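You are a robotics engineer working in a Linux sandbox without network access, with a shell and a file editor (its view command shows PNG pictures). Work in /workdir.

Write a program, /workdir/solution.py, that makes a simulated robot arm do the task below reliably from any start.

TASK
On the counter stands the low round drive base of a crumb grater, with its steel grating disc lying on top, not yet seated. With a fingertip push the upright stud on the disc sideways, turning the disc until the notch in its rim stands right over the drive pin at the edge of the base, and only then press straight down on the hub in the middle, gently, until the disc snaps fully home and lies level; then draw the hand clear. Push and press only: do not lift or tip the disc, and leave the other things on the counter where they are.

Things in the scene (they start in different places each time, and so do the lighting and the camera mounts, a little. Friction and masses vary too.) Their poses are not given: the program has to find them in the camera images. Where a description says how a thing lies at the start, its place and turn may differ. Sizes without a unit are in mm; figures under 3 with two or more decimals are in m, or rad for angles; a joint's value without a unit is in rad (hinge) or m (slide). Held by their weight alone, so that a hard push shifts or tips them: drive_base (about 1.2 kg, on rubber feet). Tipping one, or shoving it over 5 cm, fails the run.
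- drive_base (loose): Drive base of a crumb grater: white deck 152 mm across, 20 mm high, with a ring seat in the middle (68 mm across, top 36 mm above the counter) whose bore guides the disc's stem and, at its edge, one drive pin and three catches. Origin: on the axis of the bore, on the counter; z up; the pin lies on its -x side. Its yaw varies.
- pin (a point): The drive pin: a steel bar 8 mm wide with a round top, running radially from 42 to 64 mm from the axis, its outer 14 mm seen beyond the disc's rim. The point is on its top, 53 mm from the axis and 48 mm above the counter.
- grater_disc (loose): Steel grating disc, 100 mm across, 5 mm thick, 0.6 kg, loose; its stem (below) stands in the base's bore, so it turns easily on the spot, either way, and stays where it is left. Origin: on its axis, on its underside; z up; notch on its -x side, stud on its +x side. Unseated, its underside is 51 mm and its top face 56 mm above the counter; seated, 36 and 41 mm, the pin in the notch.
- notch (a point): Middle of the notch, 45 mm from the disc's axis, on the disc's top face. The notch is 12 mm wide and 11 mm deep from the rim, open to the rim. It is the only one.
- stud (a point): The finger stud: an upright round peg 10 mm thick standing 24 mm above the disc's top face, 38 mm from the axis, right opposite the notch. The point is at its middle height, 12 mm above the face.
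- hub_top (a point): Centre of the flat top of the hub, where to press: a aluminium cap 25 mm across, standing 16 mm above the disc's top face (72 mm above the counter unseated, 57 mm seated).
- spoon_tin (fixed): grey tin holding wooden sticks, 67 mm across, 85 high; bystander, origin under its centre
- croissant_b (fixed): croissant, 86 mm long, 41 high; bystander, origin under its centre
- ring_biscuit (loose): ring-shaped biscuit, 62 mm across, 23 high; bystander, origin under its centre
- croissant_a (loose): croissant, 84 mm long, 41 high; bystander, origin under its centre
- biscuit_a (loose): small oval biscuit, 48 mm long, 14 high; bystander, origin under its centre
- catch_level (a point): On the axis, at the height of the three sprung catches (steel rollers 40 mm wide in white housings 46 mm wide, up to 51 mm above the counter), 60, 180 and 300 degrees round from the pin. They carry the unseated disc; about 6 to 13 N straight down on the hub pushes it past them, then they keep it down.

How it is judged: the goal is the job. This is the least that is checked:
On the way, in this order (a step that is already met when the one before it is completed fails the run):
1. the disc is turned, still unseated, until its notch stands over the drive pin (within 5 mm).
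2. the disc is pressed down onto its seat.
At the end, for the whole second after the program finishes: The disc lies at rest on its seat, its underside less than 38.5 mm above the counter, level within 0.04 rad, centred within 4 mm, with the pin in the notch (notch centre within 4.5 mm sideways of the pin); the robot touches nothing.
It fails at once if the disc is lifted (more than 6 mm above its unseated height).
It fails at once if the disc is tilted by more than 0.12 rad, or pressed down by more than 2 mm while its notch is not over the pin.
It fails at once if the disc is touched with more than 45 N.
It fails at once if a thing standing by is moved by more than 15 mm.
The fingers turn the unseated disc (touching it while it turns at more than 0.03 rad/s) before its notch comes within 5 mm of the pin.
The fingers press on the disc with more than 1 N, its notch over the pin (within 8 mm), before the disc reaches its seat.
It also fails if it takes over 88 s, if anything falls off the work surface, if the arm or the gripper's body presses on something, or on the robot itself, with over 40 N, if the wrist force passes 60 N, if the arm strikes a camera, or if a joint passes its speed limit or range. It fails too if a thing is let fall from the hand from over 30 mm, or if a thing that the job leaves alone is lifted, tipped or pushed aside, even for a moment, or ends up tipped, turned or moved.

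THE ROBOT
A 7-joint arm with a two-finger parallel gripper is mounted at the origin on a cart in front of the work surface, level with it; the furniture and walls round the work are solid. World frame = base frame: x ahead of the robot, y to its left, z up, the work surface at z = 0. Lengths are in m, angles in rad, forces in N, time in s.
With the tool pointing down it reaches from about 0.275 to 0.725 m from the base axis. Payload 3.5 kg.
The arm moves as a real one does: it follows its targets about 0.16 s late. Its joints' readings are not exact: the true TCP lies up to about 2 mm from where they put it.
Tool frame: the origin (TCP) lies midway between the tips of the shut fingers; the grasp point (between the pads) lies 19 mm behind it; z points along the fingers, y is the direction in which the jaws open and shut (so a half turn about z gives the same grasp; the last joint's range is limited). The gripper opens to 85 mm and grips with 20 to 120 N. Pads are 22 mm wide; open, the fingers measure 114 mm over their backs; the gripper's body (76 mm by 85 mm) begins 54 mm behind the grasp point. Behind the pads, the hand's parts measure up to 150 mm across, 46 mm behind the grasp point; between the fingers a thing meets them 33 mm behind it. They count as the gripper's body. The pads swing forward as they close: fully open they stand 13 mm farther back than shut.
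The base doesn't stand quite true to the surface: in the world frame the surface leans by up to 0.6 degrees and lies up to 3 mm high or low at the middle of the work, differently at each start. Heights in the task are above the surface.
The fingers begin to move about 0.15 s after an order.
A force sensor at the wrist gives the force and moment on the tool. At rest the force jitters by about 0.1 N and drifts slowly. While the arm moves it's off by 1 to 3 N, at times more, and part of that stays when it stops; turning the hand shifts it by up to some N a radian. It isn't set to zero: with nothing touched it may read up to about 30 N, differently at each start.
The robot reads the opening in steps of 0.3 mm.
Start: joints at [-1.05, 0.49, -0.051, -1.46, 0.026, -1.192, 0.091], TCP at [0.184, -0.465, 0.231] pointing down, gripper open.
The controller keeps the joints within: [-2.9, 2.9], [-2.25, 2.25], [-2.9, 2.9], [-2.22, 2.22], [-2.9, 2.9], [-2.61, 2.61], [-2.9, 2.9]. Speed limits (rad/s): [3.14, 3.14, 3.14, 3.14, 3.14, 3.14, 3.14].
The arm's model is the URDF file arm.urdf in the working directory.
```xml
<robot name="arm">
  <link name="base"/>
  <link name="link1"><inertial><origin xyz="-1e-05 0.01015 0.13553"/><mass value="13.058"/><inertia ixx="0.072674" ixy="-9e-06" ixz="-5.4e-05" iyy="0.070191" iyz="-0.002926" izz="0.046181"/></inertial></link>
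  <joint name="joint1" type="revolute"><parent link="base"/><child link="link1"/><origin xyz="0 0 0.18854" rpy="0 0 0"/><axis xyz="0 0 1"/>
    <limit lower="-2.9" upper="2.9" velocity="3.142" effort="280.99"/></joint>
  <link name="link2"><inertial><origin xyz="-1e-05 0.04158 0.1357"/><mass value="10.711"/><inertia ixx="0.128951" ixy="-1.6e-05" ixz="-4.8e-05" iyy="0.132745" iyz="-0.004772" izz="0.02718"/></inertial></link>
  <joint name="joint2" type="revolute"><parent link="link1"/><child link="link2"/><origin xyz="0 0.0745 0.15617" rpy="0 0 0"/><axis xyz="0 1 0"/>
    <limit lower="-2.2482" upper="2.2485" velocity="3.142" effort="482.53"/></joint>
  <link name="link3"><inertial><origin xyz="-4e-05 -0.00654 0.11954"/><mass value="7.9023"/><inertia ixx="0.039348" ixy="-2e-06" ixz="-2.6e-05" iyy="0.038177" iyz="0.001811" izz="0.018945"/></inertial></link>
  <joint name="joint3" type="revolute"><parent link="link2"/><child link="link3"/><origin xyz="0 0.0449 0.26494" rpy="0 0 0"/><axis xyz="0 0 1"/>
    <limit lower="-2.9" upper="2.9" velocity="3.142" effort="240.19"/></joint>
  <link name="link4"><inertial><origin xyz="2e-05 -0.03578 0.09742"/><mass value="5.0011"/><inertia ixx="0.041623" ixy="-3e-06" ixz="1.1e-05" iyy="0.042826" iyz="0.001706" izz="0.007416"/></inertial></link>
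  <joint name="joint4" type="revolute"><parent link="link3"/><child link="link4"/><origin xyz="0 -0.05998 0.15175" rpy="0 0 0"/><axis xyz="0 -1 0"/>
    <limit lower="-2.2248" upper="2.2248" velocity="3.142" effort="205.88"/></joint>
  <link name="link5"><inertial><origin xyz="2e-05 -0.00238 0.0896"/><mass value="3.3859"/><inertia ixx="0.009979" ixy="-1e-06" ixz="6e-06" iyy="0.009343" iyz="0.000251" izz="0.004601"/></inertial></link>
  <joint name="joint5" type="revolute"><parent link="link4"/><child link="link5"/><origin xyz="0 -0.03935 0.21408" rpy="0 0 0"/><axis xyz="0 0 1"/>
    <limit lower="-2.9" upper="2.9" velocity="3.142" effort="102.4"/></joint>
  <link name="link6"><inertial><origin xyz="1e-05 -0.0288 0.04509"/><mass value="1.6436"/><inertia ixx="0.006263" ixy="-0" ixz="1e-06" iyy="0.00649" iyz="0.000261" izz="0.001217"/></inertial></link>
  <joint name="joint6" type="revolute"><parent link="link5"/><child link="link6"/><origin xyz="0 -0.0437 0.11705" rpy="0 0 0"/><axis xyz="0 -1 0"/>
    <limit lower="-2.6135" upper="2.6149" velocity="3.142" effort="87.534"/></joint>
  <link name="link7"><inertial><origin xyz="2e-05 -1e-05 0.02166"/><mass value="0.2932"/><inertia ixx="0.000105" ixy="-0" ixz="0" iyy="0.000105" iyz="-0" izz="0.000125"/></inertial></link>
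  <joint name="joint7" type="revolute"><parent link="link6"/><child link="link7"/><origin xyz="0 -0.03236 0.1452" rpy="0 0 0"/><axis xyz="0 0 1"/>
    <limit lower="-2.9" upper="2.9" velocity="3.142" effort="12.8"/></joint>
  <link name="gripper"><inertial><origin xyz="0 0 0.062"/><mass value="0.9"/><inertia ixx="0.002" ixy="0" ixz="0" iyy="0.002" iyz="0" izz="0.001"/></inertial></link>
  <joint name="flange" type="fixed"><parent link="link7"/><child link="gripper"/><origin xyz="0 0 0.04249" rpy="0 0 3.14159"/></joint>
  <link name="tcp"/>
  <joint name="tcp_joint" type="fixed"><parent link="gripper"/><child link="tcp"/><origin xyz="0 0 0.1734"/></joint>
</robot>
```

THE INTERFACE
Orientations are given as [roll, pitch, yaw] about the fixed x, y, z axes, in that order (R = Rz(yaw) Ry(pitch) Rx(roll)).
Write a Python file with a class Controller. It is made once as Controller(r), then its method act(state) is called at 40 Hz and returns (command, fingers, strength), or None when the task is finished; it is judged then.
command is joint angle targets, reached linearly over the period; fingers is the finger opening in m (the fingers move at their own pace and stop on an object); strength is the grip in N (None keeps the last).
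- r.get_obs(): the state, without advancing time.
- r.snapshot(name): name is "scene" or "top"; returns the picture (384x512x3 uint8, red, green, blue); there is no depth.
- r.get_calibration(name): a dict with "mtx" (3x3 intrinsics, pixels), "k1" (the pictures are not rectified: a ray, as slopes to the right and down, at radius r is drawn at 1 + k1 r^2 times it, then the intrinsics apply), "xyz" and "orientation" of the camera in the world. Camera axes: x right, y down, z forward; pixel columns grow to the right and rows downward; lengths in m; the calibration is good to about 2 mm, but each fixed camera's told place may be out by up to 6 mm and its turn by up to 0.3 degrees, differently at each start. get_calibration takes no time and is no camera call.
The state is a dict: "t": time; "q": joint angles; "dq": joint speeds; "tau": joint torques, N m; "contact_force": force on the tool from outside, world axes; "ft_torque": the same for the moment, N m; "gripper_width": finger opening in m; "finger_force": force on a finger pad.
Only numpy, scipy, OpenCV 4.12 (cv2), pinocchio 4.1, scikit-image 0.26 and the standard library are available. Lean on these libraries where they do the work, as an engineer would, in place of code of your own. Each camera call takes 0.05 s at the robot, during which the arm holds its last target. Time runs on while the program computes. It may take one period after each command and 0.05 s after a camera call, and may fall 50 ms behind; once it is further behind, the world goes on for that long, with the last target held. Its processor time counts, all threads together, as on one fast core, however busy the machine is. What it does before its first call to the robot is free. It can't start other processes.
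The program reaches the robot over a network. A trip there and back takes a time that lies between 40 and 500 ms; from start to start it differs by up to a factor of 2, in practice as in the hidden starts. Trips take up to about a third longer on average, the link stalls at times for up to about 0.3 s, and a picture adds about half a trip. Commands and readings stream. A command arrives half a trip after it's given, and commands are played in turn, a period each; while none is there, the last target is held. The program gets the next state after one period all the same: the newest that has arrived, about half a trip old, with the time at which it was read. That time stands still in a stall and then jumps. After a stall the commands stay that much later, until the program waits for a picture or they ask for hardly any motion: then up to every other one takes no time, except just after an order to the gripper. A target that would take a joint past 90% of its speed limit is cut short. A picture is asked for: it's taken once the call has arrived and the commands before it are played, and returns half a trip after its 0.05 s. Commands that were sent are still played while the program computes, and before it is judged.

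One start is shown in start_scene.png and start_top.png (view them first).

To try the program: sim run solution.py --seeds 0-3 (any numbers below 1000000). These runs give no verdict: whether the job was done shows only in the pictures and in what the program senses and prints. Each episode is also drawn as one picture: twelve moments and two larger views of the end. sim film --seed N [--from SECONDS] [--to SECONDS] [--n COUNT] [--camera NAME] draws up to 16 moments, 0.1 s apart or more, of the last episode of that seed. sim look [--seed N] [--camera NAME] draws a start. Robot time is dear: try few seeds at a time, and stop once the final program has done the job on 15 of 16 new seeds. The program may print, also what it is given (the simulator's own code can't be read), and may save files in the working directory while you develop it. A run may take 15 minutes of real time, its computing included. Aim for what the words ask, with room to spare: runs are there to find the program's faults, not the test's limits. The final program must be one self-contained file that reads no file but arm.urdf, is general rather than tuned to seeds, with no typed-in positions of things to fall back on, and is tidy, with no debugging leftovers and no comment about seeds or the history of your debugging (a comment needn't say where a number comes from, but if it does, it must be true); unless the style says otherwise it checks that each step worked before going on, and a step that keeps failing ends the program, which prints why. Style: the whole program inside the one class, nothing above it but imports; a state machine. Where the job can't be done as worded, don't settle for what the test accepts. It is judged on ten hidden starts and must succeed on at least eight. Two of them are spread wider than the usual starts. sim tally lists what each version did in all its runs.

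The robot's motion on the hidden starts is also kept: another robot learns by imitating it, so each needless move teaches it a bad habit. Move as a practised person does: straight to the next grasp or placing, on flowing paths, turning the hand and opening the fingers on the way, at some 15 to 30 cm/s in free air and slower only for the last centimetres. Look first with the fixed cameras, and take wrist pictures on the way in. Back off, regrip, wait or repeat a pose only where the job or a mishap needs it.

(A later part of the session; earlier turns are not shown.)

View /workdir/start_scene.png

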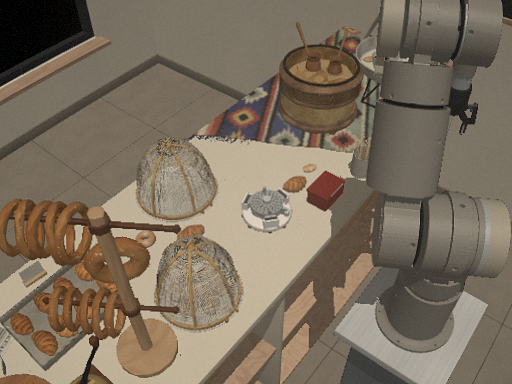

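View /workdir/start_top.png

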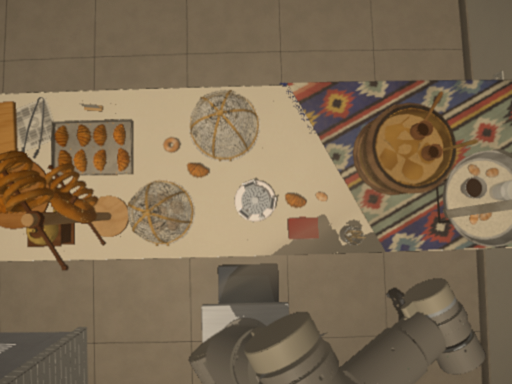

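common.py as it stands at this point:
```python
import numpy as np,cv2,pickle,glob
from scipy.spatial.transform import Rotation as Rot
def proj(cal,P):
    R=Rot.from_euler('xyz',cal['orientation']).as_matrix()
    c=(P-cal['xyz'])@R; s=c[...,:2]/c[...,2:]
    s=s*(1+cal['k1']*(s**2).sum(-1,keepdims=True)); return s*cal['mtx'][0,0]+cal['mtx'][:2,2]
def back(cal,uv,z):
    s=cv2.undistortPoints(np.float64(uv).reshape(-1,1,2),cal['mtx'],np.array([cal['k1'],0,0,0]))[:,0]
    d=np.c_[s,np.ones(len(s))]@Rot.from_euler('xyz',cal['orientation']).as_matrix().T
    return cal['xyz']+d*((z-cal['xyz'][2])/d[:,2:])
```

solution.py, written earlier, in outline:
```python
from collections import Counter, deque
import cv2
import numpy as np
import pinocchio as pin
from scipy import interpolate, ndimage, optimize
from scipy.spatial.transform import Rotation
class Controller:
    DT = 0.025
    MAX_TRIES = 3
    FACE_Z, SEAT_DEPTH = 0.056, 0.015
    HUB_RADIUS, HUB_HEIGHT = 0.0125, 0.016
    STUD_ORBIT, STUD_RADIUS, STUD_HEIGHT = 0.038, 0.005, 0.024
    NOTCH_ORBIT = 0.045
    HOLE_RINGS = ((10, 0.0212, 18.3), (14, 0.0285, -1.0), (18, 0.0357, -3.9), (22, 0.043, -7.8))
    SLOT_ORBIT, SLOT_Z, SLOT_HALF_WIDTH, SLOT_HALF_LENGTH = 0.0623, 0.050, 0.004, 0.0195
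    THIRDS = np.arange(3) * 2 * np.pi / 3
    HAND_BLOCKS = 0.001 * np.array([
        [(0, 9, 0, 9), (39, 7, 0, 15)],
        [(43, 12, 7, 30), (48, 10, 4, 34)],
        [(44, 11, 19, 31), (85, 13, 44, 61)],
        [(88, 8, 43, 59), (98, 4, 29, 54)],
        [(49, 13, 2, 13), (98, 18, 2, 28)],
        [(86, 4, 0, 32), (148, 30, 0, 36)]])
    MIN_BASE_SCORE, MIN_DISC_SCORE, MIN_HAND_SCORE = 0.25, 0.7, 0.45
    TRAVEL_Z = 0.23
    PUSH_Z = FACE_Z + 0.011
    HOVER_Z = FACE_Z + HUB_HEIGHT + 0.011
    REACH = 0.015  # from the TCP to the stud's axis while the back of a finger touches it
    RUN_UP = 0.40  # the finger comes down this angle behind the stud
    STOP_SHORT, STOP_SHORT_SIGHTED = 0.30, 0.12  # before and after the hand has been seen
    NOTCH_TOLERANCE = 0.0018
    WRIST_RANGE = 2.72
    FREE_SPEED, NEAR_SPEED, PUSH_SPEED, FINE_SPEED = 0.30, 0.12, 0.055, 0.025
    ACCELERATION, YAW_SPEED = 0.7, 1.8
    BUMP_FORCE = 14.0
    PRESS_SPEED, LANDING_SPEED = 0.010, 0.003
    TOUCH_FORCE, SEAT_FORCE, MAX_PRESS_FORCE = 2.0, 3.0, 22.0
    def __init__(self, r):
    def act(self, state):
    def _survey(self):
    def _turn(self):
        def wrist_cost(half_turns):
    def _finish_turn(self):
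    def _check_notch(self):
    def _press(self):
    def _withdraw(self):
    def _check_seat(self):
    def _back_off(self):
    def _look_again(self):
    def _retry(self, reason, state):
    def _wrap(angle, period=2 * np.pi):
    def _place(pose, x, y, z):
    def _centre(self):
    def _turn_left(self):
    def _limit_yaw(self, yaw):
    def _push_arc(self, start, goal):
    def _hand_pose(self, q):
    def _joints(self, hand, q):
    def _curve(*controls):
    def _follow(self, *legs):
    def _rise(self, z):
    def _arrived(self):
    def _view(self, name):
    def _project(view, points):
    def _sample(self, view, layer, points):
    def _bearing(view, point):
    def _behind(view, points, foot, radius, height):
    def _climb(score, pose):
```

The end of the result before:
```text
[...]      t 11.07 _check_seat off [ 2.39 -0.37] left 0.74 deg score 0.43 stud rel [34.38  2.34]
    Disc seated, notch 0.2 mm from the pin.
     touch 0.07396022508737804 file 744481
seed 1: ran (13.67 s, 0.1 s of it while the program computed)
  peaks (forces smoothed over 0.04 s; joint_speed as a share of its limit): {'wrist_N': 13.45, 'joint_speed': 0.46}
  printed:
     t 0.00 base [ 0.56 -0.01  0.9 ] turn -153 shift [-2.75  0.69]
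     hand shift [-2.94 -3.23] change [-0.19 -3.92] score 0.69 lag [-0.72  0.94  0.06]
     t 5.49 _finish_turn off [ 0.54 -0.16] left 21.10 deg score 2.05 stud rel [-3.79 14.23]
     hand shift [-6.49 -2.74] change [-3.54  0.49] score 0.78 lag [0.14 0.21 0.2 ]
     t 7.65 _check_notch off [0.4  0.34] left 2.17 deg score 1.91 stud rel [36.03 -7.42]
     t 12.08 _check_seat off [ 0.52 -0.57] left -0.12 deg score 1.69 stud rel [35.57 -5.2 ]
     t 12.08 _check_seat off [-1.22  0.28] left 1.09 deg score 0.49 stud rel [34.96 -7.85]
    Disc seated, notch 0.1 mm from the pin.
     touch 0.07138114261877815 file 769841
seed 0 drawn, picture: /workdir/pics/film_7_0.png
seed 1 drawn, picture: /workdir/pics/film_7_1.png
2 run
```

View /workdir/pics/film_7_1.png

```bash
cd /workdir; cat > v3.py <<'E'
from common import *
import solution,sys
np.set_printoptions(precision=1,suppress=True,linewidth=170)
class R:
    def snapshot(s,n):return s.p[1]
    def get_calibration(s,n):return s.p[2]
r=R();C=solution.Controller(r);rows=[]
for k in sys.argv[1:]:
    log,pics,tare=pickle.load(open(f'data/run_{k}.pkl','rb'));T=[]
    for p in [pics[0]]+pics[-3:]:
        r.p=p;v=C._view('scene');f=6;u=C._project(v,np.r_[pics[-1][5][:2],.08]).round().astype(int)-40
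        im=cv2.resize(p[1][u[1]:u[1]+80,u[0]:u[0]+80,::-1],None,fx=f,fy=f,interpolation=cv2.INTER_LANCZOS4);im=(255*(im/255)**.7).astype('u1')
        if p[5] is not None:
            sh,sc=C._find_hand(v,p[3]);print(k,sh*1e3,sc,(p[4]-p[3])[:3]*1e3)
            m=cv2.resize(cv2.erode(v['hand'],np.ones((5,5)))[u[1]:u[1]+80,u[0]:u[0]+80],None,fx=f,fy=f)>.5
            cv2.drawContours(im,cv2.findContours(m.astype('u1'),1,1)[0],-1,(0,255,0),1)
        T.append(im)
    rows.append(np.hstack(T))
cv2.imwrite('z.png',np.vstack(rows))
E
python3 v3.py 744481 769841
cat > v4.py <<'E'
import pickle,sys,numpy as np
np.set_printoptions(precision=1,suppress=True,linewidth=170)
for k in sys.argv[1:]:
    log,pics,tare=pickle.load(open(f'data/run_{k}.pkl','rb'))
    i=[j for j,l in enumerate(log) if l[0]=='_press']
    print(k,' | '.join('%.2f %.1f %.1f F%.1f'%(l[0],l[3]*1e3,l[7]*1e3,l[11]-tare) for n,l in log[i[0]:i[-1]+20:3]))
E
python3 v4.py 744481 769841
python3 -c "
import pickle,numpy as np
np.set_printoptions(precision=1,suppress=True,linewidth=170)
log,pics,tare=pickle.load(open('data/run_769841.pkl','rb'))
for n,l in log[100:290:5]: print(n,'%.2f'%l[0],l[1:4]*1e3,(l[5:8]-l[1:4])*1e3,l[9:12]-log[100][1][9:12],l[12])"
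```

View /workdir/z.png

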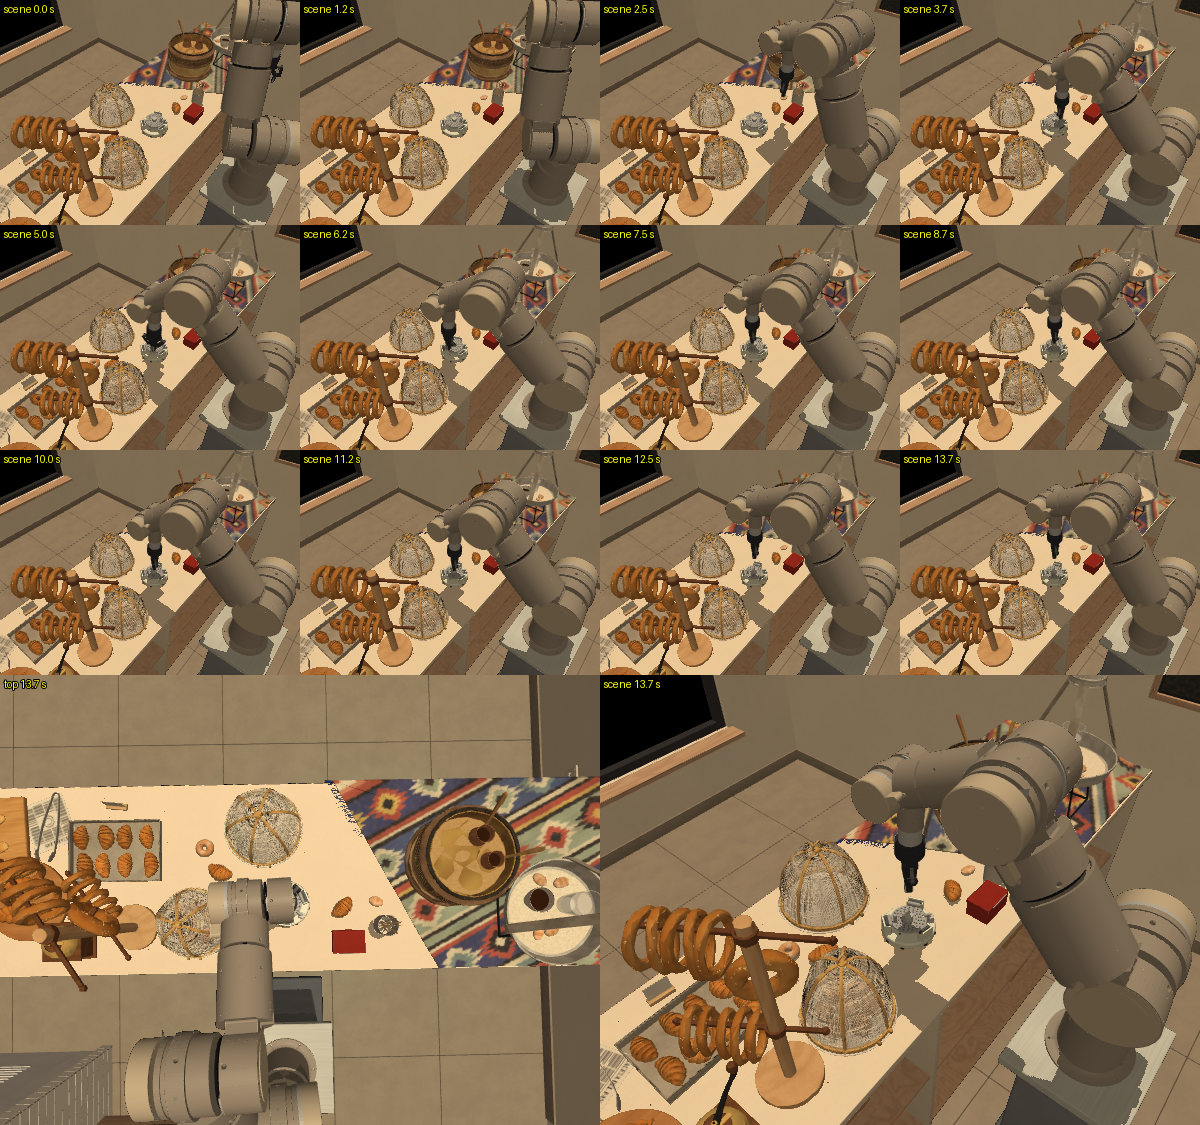

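```text
744481 [ 8.8 -0.7] 0.7894262 [-0.8  1.  -0.2]
744481 [6.1 2.6] 0.76400596 [ 0.2 -0.9  1. ]
744481 [ 8.5 -0.8] 0.8375481 [-0.5  0.5 -1.2]
769841 [-2.9 -3.2] 0.6925763 [-0.7  0.9  0.1]
769841 [-6.5 -2.7] 0.77934587 [0.1 0.2 0.2]
769841 [-3.9 -4.1] 0.84515816 [-0.6  0.2 -1.2]
744481 6.89 82.8 84.5 F0.1 | 7.18 82.0 84.0 F-0.2 | 7.26 81.3 83.9 F-0.3 | 7.33 80.5 83.8 F-0.1 | 7.41 79.8 83.0 F-0.1 | 7.48 79.0 82.0 F-0.3 | 7.56 78.3 81.1 F-0.3 | 7.63 77.5 80.4 F-0.2 | 7.71 76.8 79.6 F-0.2 | 7.78 76.0 78.9 F-0.4 | 7.85 75.3 78.2 F-0.1 | 7.92 74.5 77.5 F0.1 | 8.01 73.8 76.6 F-0.1 | 8.08 73.0 75.9 F-0.1 | 8.16 72.3 75.2 F-0.1 | 8.23 71.5 74.4 F0.1 | 8.31 70.8 74.0 F5.3 | 8.38 70.0 73.7 F7.0 | 8.46 69.2 72.8 F4.5 | 8.53 68.5 71.8 F0.8 | 8.61 67.8 70.6 F-0.5 | 8.68 67.0 69.6 F-0.4 | 8.76 66.2 68.9 F-0.1 | 8.83 65.5 68.3 F-0.3 | 8.91 64.8 67.6 F-0.1 | 8.98 64.0 66.8 F0.1 | 9.06 63.2 66.1 F-0.1 | 9.13 62.5 65.3 F-0.0 | 9.21 61.9 64.6 F-0.3 | 9.28 61.4 63.8 F-0.0 | 9.36 60.9 63.1 F-0.1 | 9.43 60.5 62.5 F0.1 | 9.45 60.2 62.2 F-0.1 | 9.58 60.0 61.3 F-0.2 | 9.66 59.7 60.9 F-0.2 | 9.73 59.5 60.7 F-0.2 | 9.81 59.3 60.5 F-0.1 | 9.88 59.1 60.2 F-0.2 | 9.96 58.8 60.1 F3.4 | 10.03 59.0 60.0 F6.4 | 10.11 60.4 60.0 F9.2 | 10.18 64.6 60.0 F11.2 | 10.26 72.5 60.0 F11.8 | 10.33 84.4 60.0 F11.8 | 10.41 99.7 60.1 F1.5
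769841 7.65 82.8 84.3 F0.0 | 7.96 82.0 83.2 F0.0 | 8.03 81.3 83.1 F0.0 | 8.11 80.5 83.1 F0.1 | 8.18 79.8 83.0 F0.1 | 8.26 79.0 82.9 F0.0 | 8.33 78.3 82.6 F0.3 | 8.41 77.5 81.5 F0.2 | 8.48 76.8 80.4 F-0.2 | 8.56 76.0 79.4 F-0.1 | 8.63 75.3 78.5 F0.1 | 8.71 74.5 77.7 F-0.0 | 8.78 73.8 76.9 F-0.0 | 8.86 73.0 76.2 F0.2 | 8.93 72.3 75.4 F-0.1 | 9.01 71.5 74.7 F-0.2 | 9.08 70.8 73.9 F-0.0 | 9.16 70.0 73.1 F0.2 | 9.23 69.2 72.4 F0.3 | 9.31 68.5 71.6 F1.9 | 9.38 67.8 71.3 F7.8 | 9.46 67.0 70.9 F8.5 | 9.53 66.2 70.0 F5.2 | 9.61 65.5 69.0 F2.4 | 9.68 64.8 68.0 F0.3 | 9.76 64.0 66.8 F0.1 | 9.83 63.2 66.1 F0.2 | 9.91 62.5 65.4 F0.0 | 9.98 61.8 64.7 F-0.1 | 10.06 61.0 64.0 F0.2 | 10.13 60.2 63.2 F0.2 | 10.21 59.6 62.5 F0.3 | 10.28 59.0 61.7 F0.1 | 10.36 58.5 61.0 F0.2 | 10.43 58.1 60.3 F0.4 | 10.51 57.8 59.6 F0.1 | 10.58 57.5 59.0 F-0.0 | 10.66 57.3 58.5 F0.1 | 10.73 57.0 58.1 F-0.0 | 10.81 56.8 57.8 F0.0 | 10.88 56.6 57.5 F0.8 | 10.96 56.4 57.5 F3.6 | 11.03 56.5 57.4 F6.7 | 11.11 57.9 57.4 F9.8 | 11.18 62.1 57.4 F12.1 | 11.26 70.0 57.4 F12.9 | 11.33 81.9 57.4 F12.8 | 11.41 97.4 57.5 F0.7
_finish_turn 2.99 [538.  -45.7  74.1] [-6.6 -6.6 44.8] [0. 0. 0.] -0.8487972246695459
_finish_turn 3.12 [536.9 -45.3  68.3] [ 0.2 -0.8 26.4] [ 1.3 -0.5  0.1] -0.8186833447271321
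_finish_turn 3.24 [532.  -42.7  67. ] [ 6.  -2.1 12.8] [ 0.2  0.1 -0.7] -0.6784922667933053
_finish_turn 3.37 [526.4 -38.8  67. ] [11.6 -6.   5. ] [ 0.2 -0.5 -0.1] -0.5029358109930328
_finish_turn 3.49 [521.5 -34.   67. ] [13.  -9.5  1.1] [ 0.9 -1.2  0. ] -0.32545570713417193
_finish_turn 3.62 [517.5 -28.4  67. ] [ 12.1 -12.1  -0.1] [ 3.2 -2.3  0.3] -0.14636841956539468
_finish_turn 3.74 [514.5 -22.3  67. ] [ 10.4 -13.6   0.1] [ 4.3 -1.9  0.7] 0.033994541817252144
_finish_turn 3.87 [512.6 -15.7  67. ] [  8.1 -15.    0.2] [ 3.3 -2.7 -0.2] 0.21522807544459627
_finish_turn 3.99 [511.8  -8.9  67. ] [  5.4 -16.1   0.2] [ 3.  -3.5  0.2] 0.3968812252956659
_finish_turn 4.12 [512.1  -2.1  67. ] [  2.5 -16.6   0.2] [ 3.8 -4.5  1.2] 0.5784845094957116
_finish_turn 4.24 [513.6   4.6  67. ] [ -0.4 -16.7   0.2] [ 2.9 -5.2  1.1] 0.759570559760452
_finish_turn 4.37 [516.1  10.9  67. ] [ -3.4 -16.2   0.1] [ 3.3 -5.6  2.1] 0.9396965666001222
_finish_turn 4.49 [519.8  16.8  67. ] [ -7.  -15.3   0.2] [ 1.5 -4.5  0.6] 1.1184793007070457
_finish_turn 4.62 [524.3  21.9  67. ] [ -9.4 -13.8   0.7] [ 1.5 -4.9  0.1] 1.2956063397076802
_finish_turn 4.74 [529.6  26.2  67. ] [-11.6 -12.    0.7] [ 1.2 -5.   0.3] 1.4708428821031843
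_finish_turn 4.87 [535.6  29.5  67. ] [-13.7  -9.9   0.6] [-0.1 -5.1  0.3] 1.6440300541807649
_finish_turn 4.99 [542.   31.8  67. ] [-15.3  -7.6   0.6] [-1.  -5.8  1.1] 1.8150887328205254
_finish_turn 5.12 [548.5  33.   67. ] [-16.1  -4.9   0.5] [-1.2 -5.7  0.5] 1.9776851089414644
_finish_turn 5.24 [552.   33.3  67. ] [-13.5  -2.4   0.4] [-1.2 -4.5 -0.1] 2.063645000854247
_finish_turn 5.37 [552.3  33.3  67. ] [-7.4 -0.6  0.3] [-2.2 -5.3  0.4] 2.070896010327749
_check_notch 5.49 [552.3  33.3  67. ] [-2.5  0.3  0.1] [-1.8 -5.   0.8] 2.071136701729331
_check_notch 5.85 [553.2  33.3  67. ] [-1.2  1.   0. ] [-2.3 -4.9  0.7] 2.089699083623625
_check_notch 5.97 [555.9  33.2  67. ] [-3.7  0.8  0. ] [-2.5 -4.5  0.8] 2.1499026512340653
_check_notch 6.10 [559.   32.9  67. ] [-6.4  1.2  0. ] [-2.6 -4.2  0.9] 2.21815208178627
_check_notch 6.22 [562.1  32.3  67. ] [-7.3  1.5  0. ] [-2.5 -3.3  1. ] 2.286056174142886
_check_notch 6.35 [565.1  31.6  67. ] [-7.4  2.2 -0. ] [-2.9 -3.6  0.6] 2.353608075088272
_check_notch 6.47 [567.7  30.8  67. ] [-6.9  2.6 -0.1] [-2.2 -3.5  0.5] 2.412616523462865
_check_notch 6.60 [568.5  30.5  67. ] [-4.7  2.2 -0.2] [-2.6 -3.1  0.3] 2.430681989573215
_check_notch 6.72 [568.5  30.6  67.4] [-1.7  1.4 -0.6] [-2.5 -3.6  1.1] 2.4310736842629583
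_check_notch 6.85 [567.5  31.   72.4] [ 0.8  0.5 -5.7] [-2.2 -2.5  0.6] 2.4324990502737114
_check_notch 6.97 [564.3  27.   82.4] [  4.1   4.3 -15.5] [-2.  -2.4  0.6] 2.4271865925864824
_check_notch 7.10 [560.   14.6  86.7] [  6.6  16.2 -18.6] [-2.3 -4.1 -0.7] 2.4062926408651606
_check_notch 7.22 [556.    0.5  86.5] [10.6 29.2 -8.3] [-1.5 -3.9 -0.1] 2.3815435063824575
_check_notch 7.35 [553.4  -9.4  84.4] [ 9.8 29.5  1.6] [-2.3 -4.3  1.2] 2.3637724291324633
_check_notch 7.47 [552.8 -11.6  83.1] [ 4.7 17.4  3.8] [-1.7 -4.4  1.5] 2.359745186698902
_check_notch 7.60 [552.8 -11.6  83. ] [1.4 5.2 2.2] [-1.9 -4.9  0.3] 2.3596741781780928
_press 7.96 [552.8 -11.6  82. ] [0.1 0.1 1.2] [-1.6 -4.3  0.5] 2.3595695851277583
_press 8.08 [552.8 -11.6  80.8] [0.1 0.2 2.3] [-1.6 -4.3  0.6] 2.359438226944615
```

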